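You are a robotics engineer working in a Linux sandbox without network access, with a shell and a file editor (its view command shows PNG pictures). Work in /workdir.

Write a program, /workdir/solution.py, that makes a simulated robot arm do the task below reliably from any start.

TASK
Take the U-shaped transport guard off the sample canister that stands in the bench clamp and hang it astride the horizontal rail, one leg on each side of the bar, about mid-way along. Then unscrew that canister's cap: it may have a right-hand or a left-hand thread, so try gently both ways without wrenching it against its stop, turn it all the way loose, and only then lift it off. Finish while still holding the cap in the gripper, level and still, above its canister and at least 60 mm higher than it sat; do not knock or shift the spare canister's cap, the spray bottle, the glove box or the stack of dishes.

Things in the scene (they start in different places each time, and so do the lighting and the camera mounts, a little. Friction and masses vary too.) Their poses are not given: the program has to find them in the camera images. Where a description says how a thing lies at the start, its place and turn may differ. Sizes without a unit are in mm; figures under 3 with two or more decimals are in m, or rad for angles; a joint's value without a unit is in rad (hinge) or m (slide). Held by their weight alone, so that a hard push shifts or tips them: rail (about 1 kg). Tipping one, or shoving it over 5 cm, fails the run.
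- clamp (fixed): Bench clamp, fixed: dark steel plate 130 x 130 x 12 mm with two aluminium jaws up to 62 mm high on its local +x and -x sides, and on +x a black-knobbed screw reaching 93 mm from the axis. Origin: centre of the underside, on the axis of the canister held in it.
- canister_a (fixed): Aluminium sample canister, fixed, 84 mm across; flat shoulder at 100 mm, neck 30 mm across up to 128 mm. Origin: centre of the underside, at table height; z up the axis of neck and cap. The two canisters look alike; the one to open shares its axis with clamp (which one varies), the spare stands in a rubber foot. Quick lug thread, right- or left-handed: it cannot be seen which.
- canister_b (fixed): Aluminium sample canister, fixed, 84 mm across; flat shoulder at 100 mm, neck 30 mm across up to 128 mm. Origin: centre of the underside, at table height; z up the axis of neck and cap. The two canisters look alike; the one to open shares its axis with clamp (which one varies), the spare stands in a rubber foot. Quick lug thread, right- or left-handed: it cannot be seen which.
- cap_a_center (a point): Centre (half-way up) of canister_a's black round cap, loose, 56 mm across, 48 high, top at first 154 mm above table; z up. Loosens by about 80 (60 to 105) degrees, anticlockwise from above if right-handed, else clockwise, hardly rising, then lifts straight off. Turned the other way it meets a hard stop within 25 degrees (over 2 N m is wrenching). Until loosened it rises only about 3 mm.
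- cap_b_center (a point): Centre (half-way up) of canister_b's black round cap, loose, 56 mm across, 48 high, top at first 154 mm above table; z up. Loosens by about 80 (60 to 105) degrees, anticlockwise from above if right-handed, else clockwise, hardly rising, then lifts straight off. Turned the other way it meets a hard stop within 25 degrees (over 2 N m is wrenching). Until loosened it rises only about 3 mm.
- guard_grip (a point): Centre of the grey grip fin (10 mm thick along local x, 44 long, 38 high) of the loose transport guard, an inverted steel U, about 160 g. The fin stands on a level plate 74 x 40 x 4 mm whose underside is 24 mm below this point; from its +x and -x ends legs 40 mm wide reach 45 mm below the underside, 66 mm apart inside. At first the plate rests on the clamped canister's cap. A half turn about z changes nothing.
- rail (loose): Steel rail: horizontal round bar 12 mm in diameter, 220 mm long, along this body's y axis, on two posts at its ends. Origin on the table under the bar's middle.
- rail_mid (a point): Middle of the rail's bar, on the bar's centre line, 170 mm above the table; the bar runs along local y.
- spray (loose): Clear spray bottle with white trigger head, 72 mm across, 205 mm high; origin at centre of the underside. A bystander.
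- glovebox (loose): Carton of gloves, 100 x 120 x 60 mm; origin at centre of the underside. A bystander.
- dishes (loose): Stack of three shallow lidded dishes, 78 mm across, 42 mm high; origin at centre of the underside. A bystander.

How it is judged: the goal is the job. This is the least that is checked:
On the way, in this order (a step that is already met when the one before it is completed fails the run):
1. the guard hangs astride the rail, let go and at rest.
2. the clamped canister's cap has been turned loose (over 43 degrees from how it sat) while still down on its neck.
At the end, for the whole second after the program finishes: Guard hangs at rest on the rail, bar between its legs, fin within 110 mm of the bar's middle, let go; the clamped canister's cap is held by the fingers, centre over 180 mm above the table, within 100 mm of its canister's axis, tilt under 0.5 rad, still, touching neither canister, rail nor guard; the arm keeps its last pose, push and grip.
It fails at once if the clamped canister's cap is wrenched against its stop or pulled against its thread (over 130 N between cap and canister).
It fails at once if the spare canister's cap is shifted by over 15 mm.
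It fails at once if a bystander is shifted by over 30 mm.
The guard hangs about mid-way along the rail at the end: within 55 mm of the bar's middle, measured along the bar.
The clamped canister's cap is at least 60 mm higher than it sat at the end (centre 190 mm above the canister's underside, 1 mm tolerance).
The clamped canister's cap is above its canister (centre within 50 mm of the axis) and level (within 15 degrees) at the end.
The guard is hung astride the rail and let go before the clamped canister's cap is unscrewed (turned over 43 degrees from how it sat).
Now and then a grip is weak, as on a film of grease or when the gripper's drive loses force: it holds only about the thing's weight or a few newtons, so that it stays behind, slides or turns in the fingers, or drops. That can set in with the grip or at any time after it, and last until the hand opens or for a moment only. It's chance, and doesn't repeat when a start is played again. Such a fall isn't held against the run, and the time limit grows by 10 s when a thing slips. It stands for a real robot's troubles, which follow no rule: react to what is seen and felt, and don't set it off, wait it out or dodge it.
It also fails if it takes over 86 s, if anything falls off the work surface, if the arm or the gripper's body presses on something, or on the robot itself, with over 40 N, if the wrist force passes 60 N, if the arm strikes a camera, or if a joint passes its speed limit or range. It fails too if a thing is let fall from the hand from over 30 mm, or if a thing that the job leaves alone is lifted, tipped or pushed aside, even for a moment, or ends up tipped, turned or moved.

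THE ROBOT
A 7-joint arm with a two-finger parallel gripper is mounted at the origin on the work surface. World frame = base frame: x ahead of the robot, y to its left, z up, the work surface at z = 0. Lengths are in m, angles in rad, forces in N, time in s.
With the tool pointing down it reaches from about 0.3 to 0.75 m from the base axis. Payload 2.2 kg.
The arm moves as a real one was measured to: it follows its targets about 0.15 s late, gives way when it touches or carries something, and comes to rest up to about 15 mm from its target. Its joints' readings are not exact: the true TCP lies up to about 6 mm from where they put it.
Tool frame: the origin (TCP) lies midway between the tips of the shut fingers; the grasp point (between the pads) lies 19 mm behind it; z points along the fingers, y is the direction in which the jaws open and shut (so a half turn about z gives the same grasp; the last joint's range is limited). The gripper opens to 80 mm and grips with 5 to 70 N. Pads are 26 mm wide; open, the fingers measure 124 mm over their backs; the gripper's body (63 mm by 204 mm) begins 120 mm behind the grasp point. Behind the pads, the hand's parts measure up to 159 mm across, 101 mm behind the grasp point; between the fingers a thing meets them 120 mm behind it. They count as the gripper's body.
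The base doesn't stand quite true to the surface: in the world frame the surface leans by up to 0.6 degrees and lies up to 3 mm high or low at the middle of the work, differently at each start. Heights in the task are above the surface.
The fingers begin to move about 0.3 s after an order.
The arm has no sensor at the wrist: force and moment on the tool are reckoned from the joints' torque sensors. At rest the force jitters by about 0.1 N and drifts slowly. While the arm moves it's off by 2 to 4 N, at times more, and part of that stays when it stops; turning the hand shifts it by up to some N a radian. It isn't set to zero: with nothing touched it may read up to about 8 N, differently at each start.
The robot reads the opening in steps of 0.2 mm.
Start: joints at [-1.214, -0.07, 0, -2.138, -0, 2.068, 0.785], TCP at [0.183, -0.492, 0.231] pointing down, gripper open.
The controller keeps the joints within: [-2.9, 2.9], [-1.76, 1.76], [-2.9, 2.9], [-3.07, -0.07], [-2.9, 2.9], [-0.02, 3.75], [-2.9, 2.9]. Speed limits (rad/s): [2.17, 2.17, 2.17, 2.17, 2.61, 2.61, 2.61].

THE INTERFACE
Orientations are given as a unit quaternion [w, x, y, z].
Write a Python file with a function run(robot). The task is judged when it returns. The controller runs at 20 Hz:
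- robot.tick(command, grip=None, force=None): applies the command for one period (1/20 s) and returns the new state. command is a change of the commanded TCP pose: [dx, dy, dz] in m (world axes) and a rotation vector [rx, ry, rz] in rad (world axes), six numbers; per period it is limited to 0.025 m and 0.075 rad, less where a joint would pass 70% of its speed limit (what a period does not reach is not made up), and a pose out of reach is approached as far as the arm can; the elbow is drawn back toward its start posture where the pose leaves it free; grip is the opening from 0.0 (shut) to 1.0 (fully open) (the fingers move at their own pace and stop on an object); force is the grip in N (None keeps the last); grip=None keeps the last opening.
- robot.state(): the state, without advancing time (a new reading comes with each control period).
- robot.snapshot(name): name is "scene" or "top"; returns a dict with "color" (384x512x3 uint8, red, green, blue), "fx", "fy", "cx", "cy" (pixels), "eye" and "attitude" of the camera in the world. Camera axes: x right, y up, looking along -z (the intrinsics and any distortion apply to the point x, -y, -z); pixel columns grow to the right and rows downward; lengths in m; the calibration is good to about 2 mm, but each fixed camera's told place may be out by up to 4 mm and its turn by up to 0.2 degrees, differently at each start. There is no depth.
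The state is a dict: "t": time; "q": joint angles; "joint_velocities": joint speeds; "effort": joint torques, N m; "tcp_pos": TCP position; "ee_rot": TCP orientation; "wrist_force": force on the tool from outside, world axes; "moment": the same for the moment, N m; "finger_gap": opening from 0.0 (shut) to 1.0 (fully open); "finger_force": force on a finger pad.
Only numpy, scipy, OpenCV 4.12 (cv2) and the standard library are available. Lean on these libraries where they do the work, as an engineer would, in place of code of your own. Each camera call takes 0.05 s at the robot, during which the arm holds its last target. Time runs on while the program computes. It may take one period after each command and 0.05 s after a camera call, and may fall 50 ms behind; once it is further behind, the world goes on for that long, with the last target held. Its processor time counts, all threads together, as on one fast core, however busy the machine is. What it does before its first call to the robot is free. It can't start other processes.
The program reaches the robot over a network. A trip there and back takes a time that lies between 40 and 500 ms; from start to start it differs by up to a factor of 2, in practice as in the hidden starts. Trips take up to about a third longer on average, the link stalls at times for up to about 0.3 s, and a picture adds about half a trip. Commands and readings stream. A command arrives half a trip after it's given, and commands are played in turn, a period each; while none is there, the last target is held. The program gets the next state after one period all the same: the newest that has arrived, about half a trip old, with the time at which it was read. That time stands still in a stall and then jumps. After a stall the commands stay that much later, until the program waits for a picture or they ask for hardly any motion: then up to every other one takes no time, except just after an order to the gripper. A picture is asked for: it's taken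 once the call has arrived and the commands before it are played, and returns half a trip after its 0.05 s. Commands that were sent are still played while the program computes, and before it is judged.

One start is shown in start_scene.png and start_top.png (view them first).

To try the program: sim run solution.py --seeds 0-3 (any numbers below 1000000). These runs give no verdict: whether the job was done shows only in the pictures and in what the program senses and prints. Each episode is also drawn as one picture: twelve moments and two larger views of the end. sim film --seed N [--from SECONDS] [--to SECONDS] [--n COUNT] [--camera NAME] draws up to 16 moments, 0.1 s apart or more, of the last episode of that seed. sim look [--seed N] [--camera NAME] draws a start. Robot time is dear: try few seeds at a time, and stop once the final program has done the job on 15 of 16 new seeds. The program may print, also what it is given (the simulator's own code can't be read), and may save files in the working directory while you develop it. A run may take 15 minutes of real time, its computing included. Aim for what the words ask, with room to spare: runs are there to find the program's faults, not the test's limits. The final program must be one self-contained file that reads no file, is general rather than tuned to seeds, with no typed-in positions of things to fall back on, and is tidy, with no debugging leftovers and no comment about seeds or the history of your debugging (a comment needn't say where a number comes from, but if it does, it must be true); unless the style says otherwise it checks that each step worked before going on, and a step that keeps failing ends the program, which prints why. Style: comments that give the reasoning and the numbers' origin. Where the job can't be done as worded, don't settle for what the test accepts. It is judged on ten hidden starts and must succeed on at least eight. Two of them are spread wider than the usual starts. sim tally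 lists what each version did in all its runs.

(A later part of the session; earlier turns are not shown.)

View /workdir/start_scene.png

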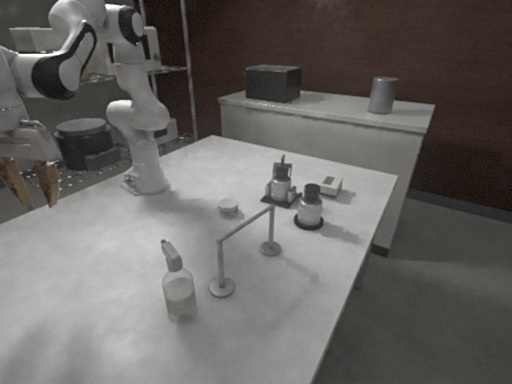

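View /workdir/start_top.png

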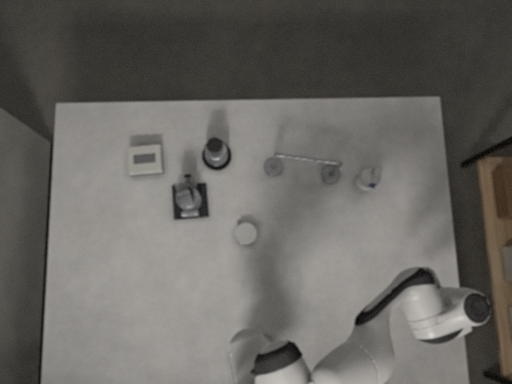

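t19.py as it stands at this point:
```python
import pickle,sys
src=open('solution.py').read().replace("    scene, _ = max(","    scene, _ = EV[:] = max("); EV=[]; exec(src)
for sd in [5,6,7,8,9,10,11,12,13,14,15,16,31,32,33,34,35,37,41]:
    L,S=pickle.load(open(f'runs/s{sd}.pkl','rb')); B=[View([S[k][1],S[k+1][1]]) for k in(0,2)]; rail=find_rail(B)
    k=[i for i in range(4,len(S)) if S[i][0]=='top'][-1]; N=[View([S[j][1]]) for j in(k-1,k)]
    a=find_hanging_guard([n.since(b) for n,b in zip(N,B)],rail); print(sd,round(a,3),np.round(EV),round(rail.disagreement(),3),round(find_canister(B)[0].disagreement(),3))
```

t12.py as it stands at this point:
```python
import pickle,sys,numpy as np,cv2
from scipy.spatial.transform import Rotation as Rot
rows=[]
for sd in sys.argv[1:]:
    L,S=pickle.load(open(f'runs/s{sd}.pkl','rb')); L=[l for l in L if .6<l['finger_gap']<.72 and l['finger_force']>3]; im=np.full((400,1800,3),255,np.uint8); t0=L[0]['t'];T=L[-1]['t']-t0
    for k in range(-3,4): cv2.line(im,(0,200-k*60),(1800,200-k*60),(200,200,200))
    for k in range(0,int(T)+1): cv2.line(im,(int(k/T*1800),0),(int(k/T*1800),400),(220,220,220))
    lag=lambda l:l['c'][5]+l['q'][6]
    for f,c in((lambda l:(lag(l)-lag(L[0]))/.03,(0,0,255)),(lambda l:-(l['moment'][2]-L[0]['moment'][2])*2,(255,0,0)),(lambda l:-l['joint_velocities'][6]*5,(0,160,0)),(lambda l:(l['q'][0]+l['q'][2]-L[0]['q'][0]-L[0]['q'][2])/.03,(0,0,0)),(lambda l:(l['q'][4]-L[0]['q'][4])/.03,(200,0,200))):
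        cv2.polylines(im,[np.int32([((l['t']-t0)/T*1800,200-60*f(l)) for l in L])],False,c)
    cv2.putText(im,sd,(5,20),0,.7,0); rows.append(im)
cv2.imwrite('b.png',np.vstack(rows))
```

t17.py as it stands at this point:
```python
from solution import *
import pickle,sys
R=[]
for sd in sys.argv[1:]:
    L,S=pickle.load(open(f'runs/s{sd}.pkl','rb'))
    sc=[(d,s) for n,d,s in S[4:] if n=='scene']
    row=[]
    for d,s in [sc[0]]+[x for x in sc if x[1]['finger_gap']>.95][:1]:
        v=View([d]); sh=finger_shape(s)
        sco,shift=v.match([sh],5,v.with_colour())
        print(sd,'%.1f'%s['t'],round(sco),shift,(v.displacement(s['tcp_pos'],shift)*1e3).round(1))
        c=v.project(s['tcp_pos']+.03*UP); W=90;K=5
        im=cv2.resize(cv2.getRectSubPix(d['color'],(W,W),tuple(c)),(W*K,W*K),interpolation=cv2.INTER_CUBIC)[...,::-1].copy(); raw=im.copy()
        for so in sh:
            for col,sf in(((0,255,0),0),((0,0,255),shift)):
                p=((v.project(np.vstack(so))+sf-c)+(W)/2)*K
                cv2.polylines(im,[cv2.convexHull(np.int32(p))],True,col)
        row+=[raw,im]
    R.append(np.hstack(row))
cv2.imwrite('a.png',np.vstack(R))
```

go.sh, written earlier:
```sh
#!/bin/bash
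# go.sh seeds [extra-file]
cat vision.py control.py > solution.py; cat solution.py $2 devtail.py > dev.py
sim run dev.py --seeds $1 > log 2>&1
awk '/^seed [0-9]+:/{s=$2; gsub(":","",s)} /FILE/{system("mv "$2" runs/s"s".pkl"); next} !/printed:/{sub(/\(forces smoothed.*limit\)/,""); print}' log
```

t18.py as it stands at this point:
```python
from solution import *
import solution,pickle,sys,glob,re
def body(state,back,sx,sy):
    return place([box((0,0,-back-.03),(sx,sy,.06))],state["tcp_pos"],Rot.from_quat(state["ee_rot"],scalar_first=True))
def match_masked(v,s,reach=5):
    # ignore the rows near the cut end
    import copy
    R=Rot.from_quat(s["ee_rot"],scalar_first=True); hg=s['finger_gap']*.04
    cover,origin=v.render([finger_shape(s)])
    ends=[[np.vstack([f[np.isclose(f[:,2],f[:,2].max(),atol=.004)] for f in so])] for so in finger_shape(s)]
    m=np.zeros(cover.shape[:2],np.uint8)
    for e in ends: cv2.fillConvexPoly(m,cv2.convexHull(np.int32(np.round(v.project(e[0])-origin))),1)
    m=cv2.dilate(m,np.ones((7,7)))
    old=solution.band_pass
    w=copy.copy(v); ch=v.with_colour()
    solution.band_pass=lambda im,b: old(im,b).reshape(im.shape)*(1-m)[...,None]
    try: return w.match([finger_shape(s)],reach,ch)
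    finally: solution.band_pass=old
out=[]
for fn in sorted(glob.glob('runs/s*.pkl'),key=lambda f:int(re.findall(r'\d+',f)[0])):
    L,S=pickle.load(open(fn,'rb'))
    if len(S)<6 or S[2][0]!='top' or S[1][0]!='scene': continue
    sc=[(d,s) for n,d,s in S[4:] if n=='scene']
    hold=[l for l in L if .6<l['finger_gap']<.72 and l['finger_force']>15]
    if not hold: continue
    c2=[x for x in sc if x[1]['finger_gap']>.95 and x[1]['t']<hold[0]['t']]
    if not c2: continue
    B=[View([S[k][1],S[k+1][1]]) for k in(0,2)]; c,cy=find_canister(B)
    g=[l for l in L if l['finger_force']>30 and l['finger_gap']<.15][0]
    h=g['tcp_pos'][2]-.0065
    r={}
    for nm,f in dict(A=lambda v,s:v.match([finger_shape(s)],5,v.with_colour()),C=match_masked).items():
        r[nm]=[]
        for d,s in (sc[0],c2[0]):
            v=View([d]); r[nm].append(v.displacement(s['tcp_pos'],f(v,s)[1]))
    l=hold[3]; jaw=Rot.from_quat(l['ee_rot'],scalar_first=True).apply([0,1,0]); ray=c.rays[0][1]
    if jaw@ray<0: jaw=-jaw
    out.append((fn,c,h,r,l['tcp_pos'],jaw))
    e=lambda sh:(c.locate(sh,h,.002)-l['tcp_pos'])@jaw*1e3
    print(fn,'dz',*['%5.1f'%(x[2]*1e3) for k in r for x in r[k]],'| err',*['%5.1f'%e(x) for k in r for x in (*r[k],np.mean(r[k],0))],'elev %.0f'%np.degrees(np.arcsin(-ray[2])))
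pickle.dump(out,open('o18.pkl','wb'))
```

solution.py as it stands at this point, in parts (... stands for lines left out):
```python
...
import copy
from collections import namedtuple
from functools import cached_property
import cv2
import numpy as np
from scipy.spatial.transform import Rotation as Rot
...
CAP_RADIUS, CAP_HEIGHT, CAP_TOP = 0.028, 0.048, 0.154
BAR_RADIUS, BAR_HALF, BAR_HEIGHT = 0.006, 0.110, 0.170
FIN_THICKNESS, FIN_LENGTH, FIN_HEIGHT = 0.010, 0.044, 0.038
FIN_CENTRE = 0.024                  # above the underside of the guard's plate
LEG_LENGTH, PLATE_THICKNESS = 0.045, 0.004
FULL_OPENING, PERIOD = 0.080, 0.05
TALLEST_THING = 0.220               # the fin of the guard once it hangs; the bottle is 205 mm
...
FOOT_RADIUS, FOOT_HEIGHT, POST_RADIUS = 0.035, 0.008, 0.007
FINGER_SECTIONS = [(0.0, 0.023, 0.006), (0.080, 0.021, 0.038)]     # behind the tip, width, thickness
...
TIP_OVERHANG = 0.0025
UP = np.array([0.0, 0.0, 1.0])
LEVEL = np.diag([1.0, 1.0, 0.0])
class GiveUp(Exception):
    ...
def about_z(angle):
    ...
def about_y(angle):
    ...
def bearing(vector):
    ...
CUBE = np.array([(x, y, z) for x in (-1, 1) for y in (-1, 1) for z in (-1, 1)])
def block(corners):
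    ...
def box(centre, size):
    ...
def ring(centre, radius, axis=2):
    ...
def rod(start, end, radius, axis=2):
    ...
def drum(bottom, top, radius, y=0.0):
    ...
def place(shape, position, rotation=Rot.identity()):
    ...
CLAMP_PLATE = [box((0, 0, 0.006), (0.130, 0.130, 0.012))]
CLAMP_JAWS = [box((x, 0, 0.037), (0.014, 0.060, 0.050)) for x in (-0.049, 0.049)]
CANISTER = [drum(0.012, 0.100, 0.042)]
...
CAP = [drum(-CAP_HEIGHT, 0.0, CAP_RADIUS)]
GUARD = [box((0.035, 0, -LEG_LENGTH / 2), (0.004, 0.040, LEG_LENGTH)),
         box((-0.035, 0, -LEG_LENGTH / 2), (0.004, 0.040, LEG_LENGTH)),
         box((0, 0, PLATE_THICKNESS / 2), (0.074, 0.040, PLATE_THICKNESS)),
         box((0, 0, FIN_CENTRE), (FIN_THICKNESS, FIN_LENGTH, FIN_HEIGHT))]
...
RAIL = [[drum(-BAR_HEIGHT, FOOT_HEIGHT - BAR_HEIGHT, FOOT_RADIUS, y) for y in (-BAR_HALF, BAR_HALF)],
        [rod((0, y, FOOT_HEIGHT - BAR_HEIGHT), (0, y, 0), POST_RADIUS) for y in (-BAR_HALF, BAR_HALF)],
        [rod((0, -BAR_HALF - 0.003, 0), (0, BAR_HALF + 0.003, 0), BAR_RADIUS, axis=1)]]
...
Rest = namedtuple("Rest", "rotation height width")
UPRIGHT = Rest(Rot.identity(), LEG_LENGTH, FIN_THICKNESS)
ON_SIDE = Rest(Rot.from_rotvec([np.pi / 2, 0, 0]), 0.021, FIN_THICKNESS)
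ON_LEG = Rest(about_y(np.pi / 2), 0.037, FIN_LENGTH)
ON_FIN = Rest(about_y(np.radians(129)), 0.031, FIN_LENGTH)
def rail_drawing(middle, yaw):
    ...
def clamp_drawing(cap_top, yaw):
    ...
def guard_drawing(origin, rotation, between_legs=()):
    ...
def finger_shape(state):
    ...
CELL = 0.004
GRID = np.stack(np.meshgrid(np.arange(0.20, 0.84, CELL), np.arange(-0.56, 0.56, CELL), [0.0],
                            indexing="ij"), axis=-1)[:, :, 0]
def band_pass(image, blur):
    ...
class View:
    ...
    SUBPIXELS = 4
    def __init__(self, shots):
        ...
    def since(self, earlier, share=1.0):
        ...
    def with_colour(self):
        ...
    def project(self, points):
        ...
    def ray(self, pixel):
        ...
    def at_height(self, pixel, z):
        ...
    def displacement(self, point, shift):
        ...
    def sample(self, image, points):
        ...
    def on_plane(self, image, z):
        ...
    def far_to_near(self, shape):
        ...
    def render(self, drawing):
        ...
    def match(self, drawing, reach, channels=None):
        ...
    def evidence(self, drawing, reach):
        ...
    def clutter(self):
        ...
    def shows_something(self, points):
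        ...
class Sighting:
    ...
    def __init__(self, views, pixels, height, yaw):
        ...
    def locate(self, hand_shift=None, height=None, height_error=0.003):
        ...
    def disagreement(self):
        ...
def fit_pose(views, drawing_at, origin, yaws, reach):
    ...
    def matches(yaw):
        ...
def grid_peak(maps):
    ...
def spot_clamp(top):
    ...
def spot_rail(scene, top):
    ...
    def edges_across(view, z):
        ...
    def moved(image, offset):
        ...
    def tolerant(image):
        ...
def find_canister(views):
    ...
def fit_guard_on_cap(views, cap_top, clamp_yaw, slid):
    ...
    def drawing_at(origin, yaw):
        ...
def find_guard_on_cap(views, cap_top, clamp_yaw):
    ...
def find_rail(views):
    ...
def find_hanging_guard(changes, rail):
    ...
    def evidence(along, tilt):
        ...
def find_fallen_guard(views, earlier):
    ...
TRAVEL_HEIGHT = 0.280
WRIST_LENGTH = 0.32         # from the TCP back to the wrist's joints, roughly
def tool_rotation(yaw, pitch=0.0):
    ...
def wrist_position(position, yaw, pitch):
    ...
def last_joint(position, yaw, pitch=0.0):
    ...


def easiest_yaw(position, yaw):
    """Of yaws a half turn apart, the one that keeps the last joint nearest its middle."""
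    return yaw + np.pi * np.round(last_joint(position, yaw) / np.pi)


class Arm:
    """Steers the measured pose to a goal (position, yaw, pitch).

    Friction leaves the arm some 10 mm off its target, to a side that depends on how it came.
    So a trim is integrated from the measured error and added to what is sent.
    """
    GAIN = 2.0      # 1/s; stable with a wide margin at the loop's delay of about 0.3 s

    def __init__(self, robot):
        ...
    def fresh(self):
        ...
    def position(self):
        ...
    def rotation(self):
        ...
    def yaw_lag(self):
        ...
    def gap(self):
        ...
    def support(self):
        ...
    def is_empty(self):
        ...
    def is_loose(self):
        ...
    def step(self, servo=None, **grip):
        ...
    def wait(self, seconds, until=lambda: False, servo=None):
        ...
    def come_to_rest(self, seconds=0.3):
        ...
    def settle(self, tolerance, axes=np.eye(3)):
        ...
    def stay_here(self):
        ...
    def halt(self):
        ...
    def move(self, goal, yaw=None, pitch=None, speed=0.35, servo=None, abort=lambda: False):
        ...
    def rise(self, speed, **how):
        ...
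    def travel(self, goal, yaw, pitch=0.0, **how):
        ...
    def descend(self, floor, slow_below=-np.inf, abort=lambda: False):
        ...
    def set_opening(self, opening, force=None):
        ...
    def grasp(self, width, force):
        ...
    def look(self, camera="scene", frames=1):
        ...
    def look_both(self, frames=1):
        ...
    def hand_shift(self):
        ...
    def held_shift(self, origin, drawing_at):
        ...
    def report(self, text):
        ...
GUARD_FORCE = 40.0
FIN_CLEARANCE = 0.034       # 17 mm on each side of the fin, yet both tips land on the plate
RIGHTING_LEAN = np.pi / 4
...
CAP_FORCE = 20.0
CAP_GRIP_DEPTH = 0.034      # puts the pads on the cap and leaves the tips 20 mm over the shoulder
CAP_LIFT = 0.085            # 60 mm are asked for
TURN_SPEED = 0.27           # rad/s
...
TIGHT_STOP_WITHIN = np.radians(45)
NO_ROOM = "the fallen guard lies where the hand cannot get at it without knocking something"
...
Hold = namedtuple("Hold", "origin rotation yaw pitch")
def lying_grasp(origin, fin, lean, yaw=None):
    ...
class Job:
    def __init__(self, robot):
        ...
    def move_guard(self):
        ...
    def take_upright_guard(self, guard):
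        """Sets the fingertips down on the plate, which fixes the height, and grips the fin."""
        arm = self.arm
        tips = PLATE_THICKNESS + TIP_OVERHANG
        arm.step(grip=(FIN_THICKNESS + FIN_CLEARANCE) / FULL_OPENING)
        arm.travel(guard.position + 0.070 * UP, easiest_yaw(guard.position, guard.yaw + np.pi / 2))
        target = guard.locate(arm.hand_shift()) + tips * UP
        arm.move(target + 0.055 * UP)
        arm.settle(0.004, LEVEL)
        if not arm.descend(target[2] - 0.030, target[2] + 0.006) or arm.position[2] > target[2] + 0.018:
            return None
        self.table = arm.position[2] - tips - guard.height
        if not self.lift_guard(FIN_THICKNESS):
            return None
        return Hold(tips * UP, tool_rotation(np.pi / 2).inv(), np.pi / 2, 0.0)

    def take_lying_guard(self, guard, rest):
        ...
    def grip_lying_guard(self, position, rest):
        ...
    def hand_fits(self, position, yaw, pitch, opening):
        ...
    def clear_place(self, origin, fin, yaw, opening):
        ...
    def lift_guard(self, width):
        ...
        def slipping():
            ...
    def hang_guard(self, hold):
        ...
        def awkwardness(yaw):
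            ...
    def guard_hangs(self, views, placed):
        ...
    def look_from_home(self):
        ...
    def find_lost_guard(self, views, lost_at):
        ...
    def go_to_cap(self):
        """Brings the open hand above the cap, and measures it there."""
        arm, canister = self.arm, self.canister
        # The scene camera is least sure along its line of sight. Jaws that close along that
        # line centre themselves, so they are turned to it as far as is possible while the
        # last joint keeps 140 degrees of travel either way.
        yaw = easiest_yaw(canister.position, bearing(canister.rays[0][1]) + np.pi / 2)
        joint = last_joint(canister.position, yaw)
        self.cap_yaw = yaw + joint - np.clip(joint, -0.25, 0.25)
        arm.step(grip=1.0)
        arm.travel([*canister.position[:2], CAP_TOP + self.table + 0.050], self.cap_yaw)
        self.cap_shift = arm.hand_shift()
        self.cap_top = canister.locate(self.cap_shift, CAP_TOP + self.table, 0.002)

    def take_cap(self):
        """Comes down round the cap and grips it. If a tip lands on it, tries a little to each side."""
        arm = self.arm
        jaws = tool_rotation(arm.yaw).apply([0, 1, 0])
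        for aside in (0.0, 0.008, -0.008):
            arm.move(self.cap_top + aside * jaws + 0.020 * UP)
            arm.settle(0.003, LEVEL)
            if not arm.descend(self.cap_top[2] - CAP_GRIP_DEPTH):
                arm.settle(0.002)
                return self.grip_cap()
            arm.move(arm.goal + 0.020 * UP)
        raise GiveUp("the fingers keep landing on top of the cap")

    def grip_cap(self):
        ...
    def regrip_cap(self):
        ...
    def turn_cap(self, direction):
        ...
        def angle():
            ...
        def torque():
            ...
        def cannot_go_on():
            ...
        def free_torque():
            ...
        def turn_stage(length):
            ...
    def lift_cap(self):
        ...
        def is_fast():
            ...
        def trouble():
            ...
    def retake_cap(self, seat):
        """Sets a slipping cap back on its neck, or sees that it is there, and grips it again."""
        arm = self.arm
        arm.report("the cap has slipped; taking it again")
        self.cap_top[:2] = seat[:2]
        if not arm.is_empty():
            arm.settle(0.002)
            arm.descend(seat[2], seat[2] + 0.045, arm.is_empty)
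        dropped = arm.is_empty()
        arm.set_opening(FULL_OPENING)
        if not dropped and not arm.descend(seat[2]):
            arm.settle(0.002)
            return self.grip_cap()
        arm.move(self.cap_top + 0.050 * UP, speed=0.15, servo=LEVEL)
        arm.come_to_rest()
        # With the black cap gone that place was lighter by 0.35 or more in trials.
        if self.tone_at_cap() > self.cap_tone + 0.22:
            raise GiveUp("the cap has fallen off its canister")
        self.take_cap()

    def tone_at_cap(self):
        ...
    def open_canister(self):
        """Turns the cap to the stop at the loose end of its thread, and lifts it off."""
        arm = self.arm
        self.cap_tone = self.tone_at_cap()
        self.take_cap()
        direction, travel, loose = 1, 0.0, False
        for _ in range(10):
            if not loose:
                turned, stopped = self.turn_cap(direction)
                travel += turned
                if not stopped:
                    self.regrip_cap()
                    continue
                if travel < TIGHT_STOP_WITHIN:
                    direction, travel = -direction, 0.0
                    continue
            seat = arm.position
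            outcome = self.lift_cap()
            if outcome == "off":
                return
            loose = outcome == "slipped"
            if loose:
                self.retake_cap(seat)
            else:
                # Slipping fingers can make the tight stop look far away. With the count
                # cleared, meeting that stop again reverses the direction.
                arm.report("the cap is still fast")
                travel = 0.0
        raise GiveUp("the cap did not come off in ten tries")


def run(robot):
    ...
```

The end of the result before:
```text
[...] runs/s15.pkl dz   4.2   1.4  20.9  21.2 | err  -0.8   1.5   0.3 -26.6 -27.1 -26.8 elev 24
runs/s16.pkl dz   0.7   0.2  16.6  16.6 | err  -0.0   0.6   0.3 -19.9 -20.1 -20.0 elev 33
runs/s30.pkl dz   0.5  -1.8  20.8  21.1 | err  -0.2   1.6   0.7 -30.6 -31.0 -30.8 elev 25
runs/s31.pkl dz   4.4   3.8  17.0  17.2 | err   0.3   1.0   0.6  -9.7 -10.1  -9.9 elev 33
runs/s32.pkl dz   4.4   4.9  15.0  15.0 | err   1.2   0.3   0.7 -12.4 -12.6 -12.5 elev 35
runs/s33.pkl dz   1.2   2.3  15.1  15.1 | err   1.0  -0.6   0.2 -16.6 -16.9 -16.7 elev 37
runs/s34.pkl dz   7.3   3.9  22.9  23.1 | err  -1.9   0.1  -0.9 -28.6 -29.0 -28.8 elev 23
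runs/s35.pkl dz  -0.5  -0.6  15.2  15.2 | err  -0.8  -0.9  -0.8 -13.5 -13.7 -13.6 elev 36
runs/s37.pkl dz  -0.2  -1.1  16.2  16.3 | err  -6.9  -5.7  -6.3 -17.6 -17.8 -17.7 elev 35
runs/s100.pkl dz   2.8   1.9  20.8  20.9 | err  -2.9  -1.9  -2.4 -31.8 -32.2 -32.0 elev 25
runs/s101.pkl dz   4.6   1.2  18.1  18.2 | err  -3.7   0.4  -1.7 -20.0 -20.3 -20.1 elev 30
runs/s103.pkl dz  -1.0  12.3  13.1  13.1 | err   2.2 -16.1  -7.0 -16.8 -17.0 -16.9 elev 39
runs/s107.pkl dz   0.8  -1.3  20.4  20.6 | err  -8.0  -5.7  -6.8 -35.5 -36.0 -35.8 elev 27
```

```bash
cd /workdir && python3 - <<'E'
s=open('t18.py').read()
s=s.replace("ends=[[np.vstack([f[np.isclose(f[:,2],f[:,2].max(),atol=.004)] for f in so])] for so in finger_shape(s)]","ends=[[np.vstack(so)[np.vstack(so)[:,2]>s['tcp_pos'][2]+.05]] for so in finger_shape(s)]")
s=s.replace("'elev %.0f'%np.degrees(np.arcsin(-ray[2])))","'elev %.0f'%np.degrees(np.arcsin(-ray[2])),'h %.1f top %.1f'%(h*1e3,(c.seen[1]-l['tcp_pos'])@jaw*1e3))")
open('t18.py','w').write(s)
E
python3 t18.py
```

```text
runs/s1.pkl dz   0.9   0.3   0.6   0.5 | err   4.5   5.3   4.9   4.9   5.0   4.9 elev 33 h 155.3 top 14.2
runs/s2.pkl dz   6.3   2.9   8.2   2.9 | err  -2.6   0.1  -1.2  -4.6   0.1  -2.2 elev 23 h 155.2 top 1.0
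runs/s3.pkl dz   2.3  -0.9   1.8  -0.0 | err  -5.6  -2.2  -3.9  -5.0  -3.2  -4.1 elev 25 h 151.0 top 1.4
runs/s4.pkl dz   6.1   5.3   5.7   5.3 | err  -1.5  -0.8  -1.1  -1.0  -0.6  -0.8 elev 26 h 157.4 top 6.9
runs/s5.pkl dz   1.6   2.1   1.9   3.0 | err  -0.1  -0.9  -0.5  -0.5  -2.1  -1.3 elev 36 h 150.9 top 8.7
runs/s6.pkl dz   3.6   2.3   2.7   2.7 | err  -1.5  -0.4  -0.9  -0.5  -0.8  -0.6 elev 25 h 157.3 top 3.4
runs/s7.pkl dz   1.4   3.2   2.3   3.2 | err  -9.4 -11.8 -10.6 -10.5 -11.7 -11.1 elev 34 h 166.0 top 4.0
runs/s8.pkl dz   0.6  -2.9   1.6  -2.9 | err  -1.1   1.5   0.2  -1.8   1.5  -0.1 elev 22 h 154.3 top 3.5
runs/s9.pkl dz   5.6   3.7   5.9   3.7 | err  -8.4  -6.1  -7.3  -8.8  -6.1  -7.5 elev 34 h 155.2 top 0.0
runs/s10.pkl dz   0.9   2.8   1.9   2.8 | err   4.5   2.7   3.6   3.7   2.7   3.2 elev 24 h 156.6 top 5.3
runs/s11.pkl dz   1.8   2.3   1.8   2.8 | err   0.3  -0.0   0.1   0.3  -0.5  -0.1 elev 24 h 150.7 top 6.2
runs/s12.pkl dz  -2.4  -4.3  -1.7  -2.1 | err  -0.3   2.1   0.9  -1.3  -0.7  -1.0 elev 32 h 155.3 top 3.1
runs/s13.pkl dz   1.6   2.1   1.9   1.8 | err   1.5   0.5   1.0   1.0   1.0   1.0 elev 32 h 154.5 top 3.3
runs/s14.pkl dz   2.8   2.4   3.4   2.7 | err  -0.5  -0.2  -0.3  -1.2  -0.6  -0.9 elev 36 h 155.9 top 2.9
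runs/s15.pkl dz   4.2   1.4   5.6   1.9 | err  -0.8   1.5   0.3  -2.3   0.8  -0.7 elev 24 h 152.5 top 4.1
runs/s16.pkl dz   0.7   0.2   0.7   1.2 | err  -0.0   0.6   0.3   0.0  -0.7  -0.3 elev 33 h 158.2 top 0.9
runs/s30.pkl dz   0.5  -1.8   1.0  -1.8 | err  -0.2   1.6   0.7  -0.7   1.6   0.5 elev 25 h 152.0 top 2.4
runs/s31.pkl dz   4.4   3.8   4.1   3.8 | err   0.3   1.0   0.6   0.7   1.0   0.8 elev 33 h 152.2 top 4.1
runs/s32.pkl dz   4.4   4.9   3.7   4.6 | err   1.2   0.3   0.7   2.0   0.7   1.4 elev 35 h 157.4 top 9.0
runs/s33.pkl dz   1.2   2.3   1.8   2.0 | err   1.0  -0.6   0.2   0.3  -0.1   0.1 elev 37 h 154.7 top 3.3
runs/s34.pkl dz   7.3   3.9  12.6   4.9 | err  -1.9   0.1  -0.9  -7.1  -0.8  -4.0 elev 23 h 152.4 top 1.9
runs/s35.pkl dz  -0.5  -0.6  -0.5  -0.8 | err  -0.8  -0.9  -0.8  -0.8  -0.5  -0.7 elev 36 h 154.0 top 2.3
runs/s37.pkl dz  -0.2  -1.1  -0.2  -0.8 | err  -6.9  -5.7  -6.3  -6.9  -6.1  -6.5 elev 35 h 156.7 top 1.7
runs/s100.pkl dz   2.8   1.9   3.7   3.3 | err  -2.9  -1.9  -2.4  -3.8  -3.4  -3.6 elev 25 h 154.1 top 3.3
runs/s101.pkl dz   4.6   1.2   4.2   1.2 | err  -3.7   0.4  -1.7  -3.2   0.5  -1.4 elev 30 h 150.8 top 1.4
runs/s103.pkl dz  -1.0  12.3   0.6   3.3 | err   2.2 -16.1  -7.0  -0.0  -3.7  -1.9 elev 39 h 153.0 top 11.9
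runs/s107.pkl dz   0.8  -1.3   1.2  -1.4 | err  -8.0  -5.7  -6.8  -8.5  -5.6  -7.0 elev 27 h 153.7 top -0.9
```

```bash
cd /workdir && cat > t19.py <<'E'
from solution import *
import pickle,copy
E=[]
for fn,c,h,r,p,jaw in pickle.load(open('o18.pkl','rb')):
    if fn=='runs/s7.pkl': continue
    L,S=pickle.load(open(fn,'rb'))
    B=[View([S[k][1],S[k+1][1]]) for k in(0,2)]; c,cy=find_canister(B)
    hold=[l for l in L if .6<l['finger_gap']<.72 and l['finger_force']>15]
    d,s=[(d,s) for n,d,s in S[4:] if n=='scene' and s['finger_gap']>.95 and s['t']<hold[0]['t']][0]
    v=View([d]); sh=r['A'][1] if '103' not in fn else r['A'][0]
    row=[(c.locate(sh,h,.002)-p)@jaw*1e3]; sf=[]
    for dr in ([place(CAP,c.seen[0])], clamp_drawing(c.seen[0],cy)+[place(CAP,c.seen[0])]):
        _,f=v.match(dr,3); sf.append(f)
        row.append((c.locate(sh-v.displacement(c.seen[0],f),h,.002)-p)@jaw*1e3)
    ang=np.degrees(np.arcsin(abs(np.cross(jaw,c.rays[0][1]/np.hypot(*c.rays[0][1][:2]))[2])))
    print(fn,np.round(row,1),*sf,'ang %.0f'%ang); E.append(row)
print(np.mean(E,0),np.std(E,0))
E
python3 t19.py
```

```text
runs/s1.pkl [5.3 6.  6.1] [ 0.375 -0.25 ] [ 0.25 -0.25] ang 6
runs/s2.pkl [ 0.1 -1.1 -1.8] [0.125 0.25 ] [0.25  0.375] ang 24
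runs/s3.pkl [-2.2 -2.  -2.1] [ 0.5   -0.125] [ 0.625 -0.125] ang 13
runs/s4.pkl [-0.8 -0.7  0.3] [ 0.875 -0.125] [ 0.875 -0.375] ang 11
runs/s5.pkl [-0.9  3.9 -1.7] [-0.25 -1.5 ] [0.25 0.25] ang 6
runs/s6.pkl [-0.4 -2.9 -2.3] [0.5 0.5] [0.375 0.375] ang 14
runs/s8.pkl [ 1.5 -3.5  2.2] [-0.125  1.375] [ 0.125 -0.25 ] ang 32
runs/s9.pkl [-6.1 -0.8 -5.3] [ 0.25  -1.625] [ 0.25 -0.25] ang 11
runs/s10.pkl [2.7 0.6 1.3] [0.375 0.375] [0.25 0.25] ang 26
runs/s11.pkl [-0.  -4.8 -4.3] [0.75  0.875] [0.75 0.75] ang 30
runs/s12.pkl [ 2.1 -0.5 -2.8] [0.75  0.625] [0.5  1.25] ang 0
runs/s13.pkl [ 0.5 -4.6 -4.6] [0.875 1.5  ] [0.75 1.5 ] ang 14
runs/s14.pkl [-0.2 -4.2 -1.3] [0.375 1.375] [0.125 0.375] ang 20
runs/s15.pkl [ 1.5 -3.3 -2.2] [-0.25  1.25] [0.125 0.875] ang 22
runs/s16.pkl [ 0.6 -3.1 -4.2] [0.5 1. ] [0.25  1.375] ang 1
runs/s30.pkl [ 1.6 -5.4 -5.4] [0.375 1.625] [0.   1.75] ang 23
runs/s31.pkl [ 1.  -1.8 -0.6] [0.375 0.875] [0.25 0.5 ] ang 23
runs/s32.pkl [ 0.3 -1.  -1.4] [0.625 0.375] [0.5 0.5] ang 0
runs/s33.pkl [-0.6 -1.7 -1.6] [-0.125  0.375] [-0.375  0.375] ang 2
runs/s34.pkl [ 0.1 -5.6 -1.9] [0.25  1.375] [0.25  0.375] ang 34
runs/s35.pkl [-0.9 -2.2  0. ] [0.25 0.5 ] [ 0.375 -0.25 ] ang 28
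runs/s37.pkl [-5.7 -3.1 -3.9] [ 0.625 -0.75 ] [ 0.5 -0.5] ang 27
runs/s100.pkl [-1.9 -1.9 -0.8] [ 0.625 -0.25 ] [ 0.25  -0.375] ang 26
runs/s101.pkl [ 0.4 -5.2 -4.7] [-0.375  1.5  ] [-0.5    1.375] ang 1
runs/s103.pkl [ 2.2  6.  -0.2] [ 1.25  -1.375] [0.75 0.75] ang 0
runs/s107.pkl [-5.7 -6.7 -5.4] [0.5   0.125] [ 0.25  -0.125] ang 15
[-0.20546216 -1.90690276 -1.87078192] [2.52535899 3.16576154 2.58901762]
```

```bash
cd /workdir && python3 t12.py 100 101 103 107; sim tally | tail -15
```

View /workdir/b.png

View /workdir/pics/film_67_101.png

```text
versions 1-9: 44 runs
version 10, dev.py: 1 runs, on seeds 31; peak wrist force 11 N, highest fall 24 mm, largest shift of a thing to be left alone 0 mm
version 11, dev.py: 1 runs, on seeds 32; peak wrist force 20 N, highest fall 0 mm, largest shift of a thing to be left alone 0 mm
version 12, dev.py: 2 runs, on seeds 33-34; peak wrist force 27 N, highest fall 169 mm, largest shift of a thing to be left alone 0 mm
version 13, dev.py: 1 runs, on seeds 35; peak wrist force 12 N, highest fall 3 mm, largest shift of a thing to be left alone 0 mm
version 14, dev.py: 1 runs, on seeds 30; peak wrist force 7 N, highest fall 20 mm, largest shift of a thing to be left alone 0 mm
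version 15, dev.py: 2 runs, on seeds 20,36; peak wrist force 7 N, highest fall 160 mm, largest shift of a thing to be left alone 46 mm
version 16, dev.py: 4 runs, on seeds 37-40; peak wrist force 24 N, highest fall 193 mm, largest shift of a thing to be left alone 14 mm
version 17, dev.py: 1 runs, on seeds 41; peak wrist force 8 N, highest fall 9 mm, largest shift of a thing to be left alone 0 mm
version 18, dev.py: 1 runs, on seeds 42; peak wrist force 3 N, highest fall 4 mm, largest shift of a thing to be left alone 0 mm
version 19, dev.py: 1 runs, on seeds 43; peak wrist force 9 N, highest fall 3 mm, largest shift of a thing to be left alone 0 mm
version 20, solution.py as it stands: 8 runs, on seeds 100-107; peak wrist force 23 N, highest fall 0 mm, largest shift of a thing to be left alone 0 mm
version 21, dev.py: 4 runs, on seeds 100-101,103,107; peak wrist force 13 N, highest fall 0 mm, largest shift of a thing to be left alone 0 mm
```

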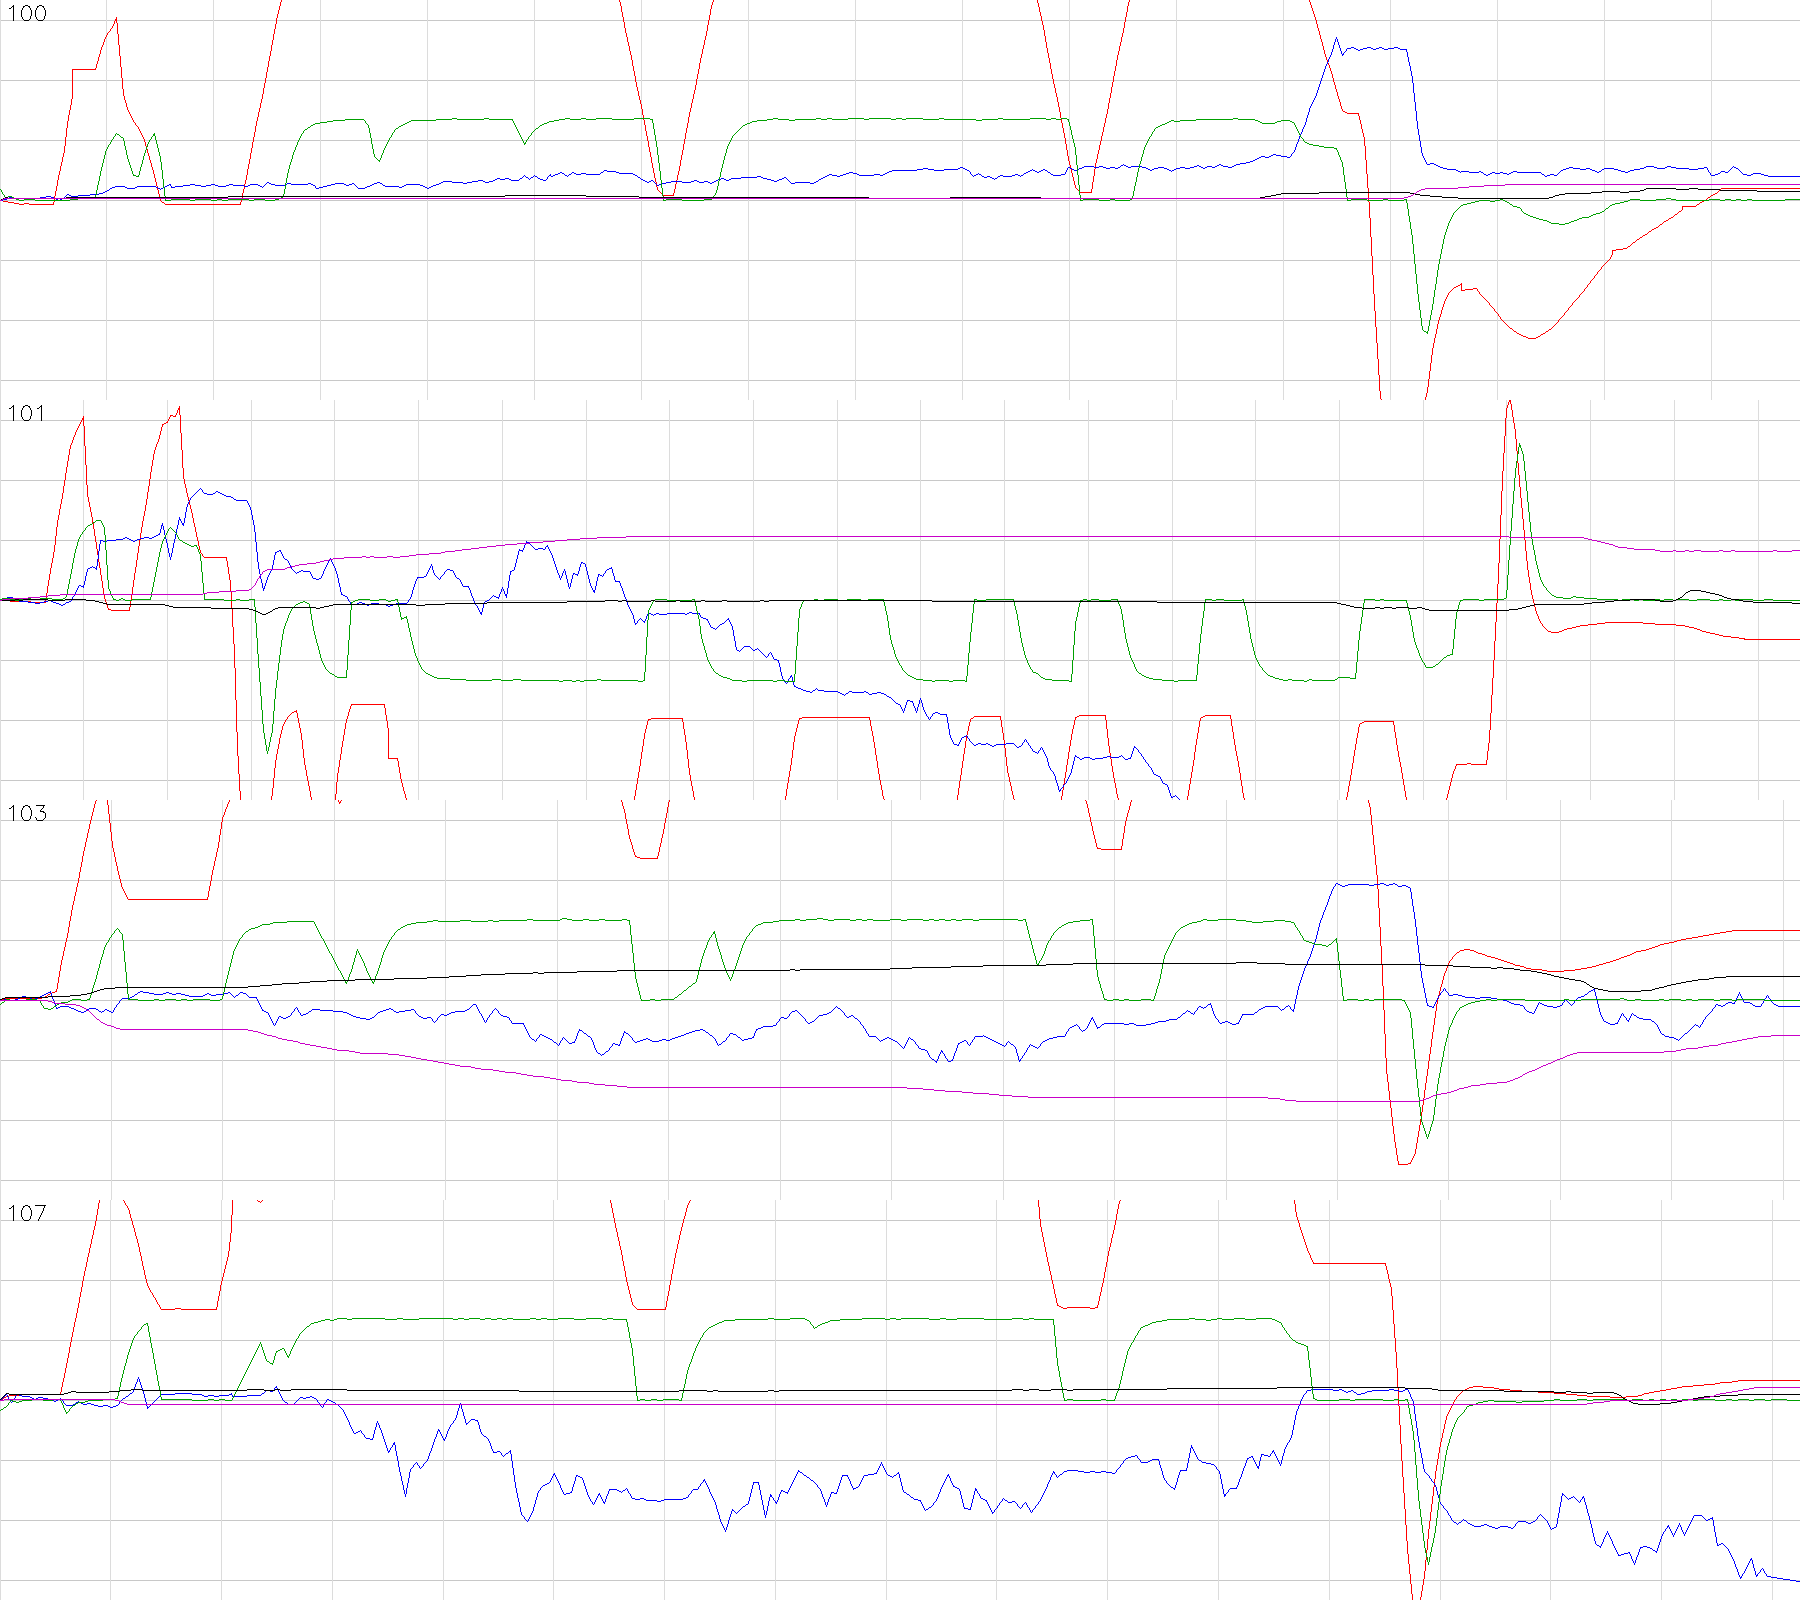

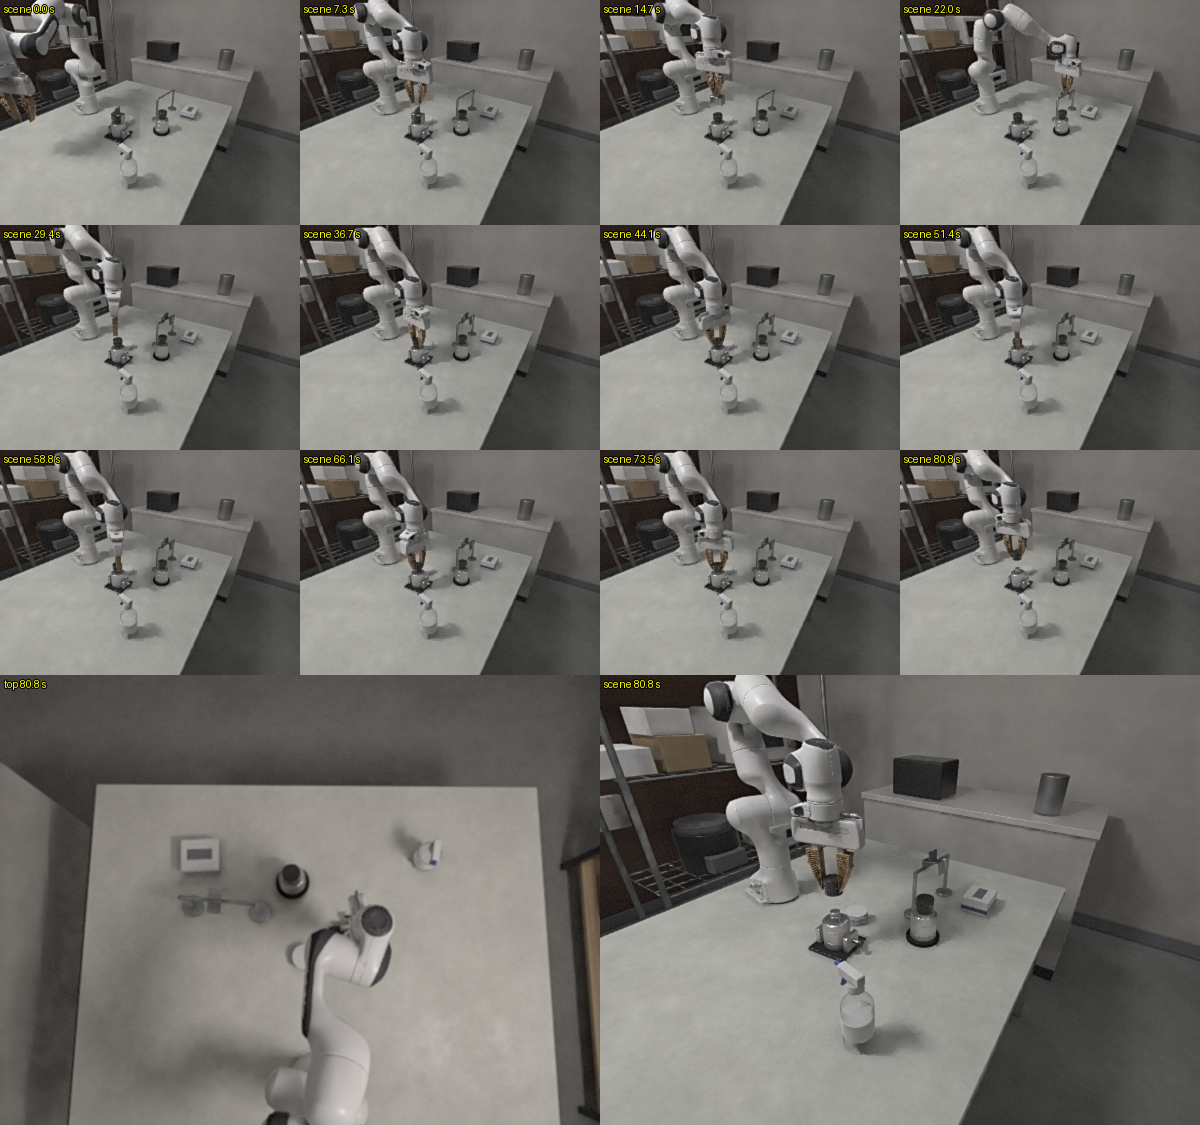

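```bash
cd /workdir && cp solution.py v20.py && python3 - <<'E'
s=open('solution.py').read()
def rep(a,b):
    global s
    assert s.count(a)==1,a
    s=s.replace(a,b)
rep('''class Arm:
''','''def viewing_yaw(sighting, yaw):
    """The nearest yaw at which the jaws are 35 degrees or more off the scene camera's line of sight.

    Seen edge-on, one finger hides the other, and their outline says little about their height.
    """
    off = (yaw - bearing(sighting.rays[0][1])) % np.pi - np.pi / 2
    return yaw - off + np.copysign(max(abs(off), np.radians(35)), off)


class Arm:
''')
rep('''        arm.travel(guard.position + 0.070 * UP, easiest_yaw(guard.position, guard.yaw + np.pi / 2))
''','''        yaw = easiest_yaw(guard.position, guard.yaw + np.pi / 2)
        arm.travel(guard.position + 0.070 * UP, viewing_yaw(guard, yaw))
''')
rep("arm.move(target + 0.055 * UP)\n","arm.move(target + 0.055 * UP, yaw)\n")
rep('''        arm.travel([*canister.position[:2], CAP_TOP + self.table + 0.050], self.cap_yaw)
''','''        # High enough for the camera, which looks down, to see the tips clear of the black cap.
        arm.travel([*canister.position[:2], CAP_TOP + self.table + 0.065], viewing_yaw(canister, self.cap_yaw))
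''')
rep('''    def take_cap(self):
        """Comes down round the cap and grips it. If a tip lands on it, tries a little to each side."""
        arm = self.arm
        jaws = tool_rotation(arm.yaw).apply([0, 1, 0])
        for aside in (0.0, 0.008, -0.008):
            arm.move(self.cap_top + aside * jaws + 0.020 * UP)
''','''    def take_cap(self, yaw):
        """Comes down round the cap and grips it. If a tip lands on it, tries to each side."""
        arm = self.arm
        jaws = tool_rotation(yaw).apply([0, 1, 0])
        for aside in (0.0, 0.012, -0.012):      # the open jaws clear the cap by 12 mm a side
            arm.move(self.cap_top + aside * jaws + 0.020 * UP, yaw)
''')
rep('''                return self.grip_cap()
            arm.move(arm.goal + 0.020 * UP)
''','''                return self.grip_cap()
            self.cap_top[2] = max(self.cap_top[2], arm.position[2] - TIP_OVERHANG)
            arm.move(arm.goal + 0.020 * UP)
''')
rep('''            raise GiveUp("the cap has fallen off its canister")
        self.take_cap()''','''            raise GiveUp("the cap has fallen off its canister")
        self.take_cap(arm.yaw)''')
rep('''        self.take_cap()
''','''        self.take_cap(self.cap_yaw)
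''')
open('solution.py','w').write(s)
E
./go.sh 103,107,108,109; python3 t17.py 103 107 108 109
```

```text
seed 103: ran (54.67 s, 0.96 s of it while the program computed)
  peaks : {'wrist_N': 6.65, 'joint_speed': 0.38}
      0.5 s  canister at [ 0.616 -0.248], rail at [0.372 0.26 ]
     23.7 s  the guard rests on the bar, -0.4 mm off its centre
     31.4 s  the guard hangs still, 0 mm from the bar's middle
     37.1 s  holding the cap; the hand was 0.2 mm off its axis
     50.3 s  turned +121 degrees, to a stop, met with 1.1 N m
     53.3 s  the cap is up by 88 mm
     53.3 s  done: the guard is on the rail and the cap is held above its canister
seed 107: ran (52.05 s, 1.31 s of it while the program computed)
  peaks : {'wrist_N': 14.07, 'joint_speed': 0.56}
      0.5 s  canister at [0.502 0.126], rail at [ 0.439 -0.158]
     22.9 s  the guard rests on the bar, -0.7 mm off its centre
     29.7 s  the guard hangs still, 0 mm from the bar's middle
     34.3 s  holding the cap; the hand was 8.9 mm off its axis
     47.8 s  turned +132 degrees, to a stop, met with 1.0 N m
     50.7 s  the cap is up by 83 mm
     50.7 s  done: the guard is on the rail and the cap is held above its canister
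seed 108: ran (58.63 s, 0.84 s of it while the program computed)
  peaks : {'wrist_N': 7.22, 'joint_speed': 0.46}
      0.5 s  canister at [0.525 0.115], rail at [ 0.52  -0.295]
     12.1 s  the grip is weak; gripping again
     24.1 s  the guard rests on the bar, -1.4 mm off its centre
     31.1 s  the guard hangs still, 0 mm from the bar's middle
     35.3 s  holding the cap; the hand was 0.5 mm off its axis
     37.4 s  turned +9 degrees, but the grip is slipping
     41.6 s  the grip is weak; gripping again
     43.6 s  holding the cap; the hand was 0.7 mm off its axis
     54.3 s  turned +108 degrees, to a stop, met with 0.8 N m
     57.3 s  the cap is up by 85 mm
     57.3 s  done: the guard is on the rail and the cap is held above its canister
seed 109: ran (53.1 s, 1.24 s of it while the program computed)
  peaks : {'wrist_N': 8.18, 'joint_speed': 0.38}
      0.6 s  canister at [ 0.602 -0.174], rail at [0.557 0.297]
     22.8 s  the guard rests on the bar, 1.3 mm off its centre
     30.3 s  the guard hangs still, 0 mm from the bar's middle
     37.1 s  holding the cap; the hand was 5.5 mm off its axis
     48.7 s  turned +115 degrees, to a stop, met with 0.9 N m
     51.8 s  the cap is up by 85 mm
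     51.8 s  done: the guard is on the rail and the cap is held above its canister
seed 103 drawn, picture: /workdir/pics/film_75_103.png
seed 107 drawn, picture: /workdir/pics/film_75_107.png
seed 108 drawn, picture: /workdir/pics/film_75_108.png
seed 109 drawn, picture: /workdir/pics/film_75_109.png
4 run
103 8.4 2612 [-0.5  0.5] [-0.7 -1.4 -1. ]
103 30.8 2437 [-0.5  0.5] [-0.6 -1.4 -1. ]
107 8.9 1757 [ 0.75 -0.25] [2.3 1.7 0.8]
107 28.9 2011 [ 0.625 -0.125] [2.  1.4 0.4]
108 7.7 1437 [ 0.  -0.5] [-0.4  0.6  1.7]
108 30.5 1504 [ 0.    -0.625] [-0.5  0.7  2.1]
109 8.0 1917 [ 1.625 -1.5  ] [2.6 4.6 3.4]
109 29.6 2177 [ 1.625 -1.5  ] [2.6 4.6 3.4]
```

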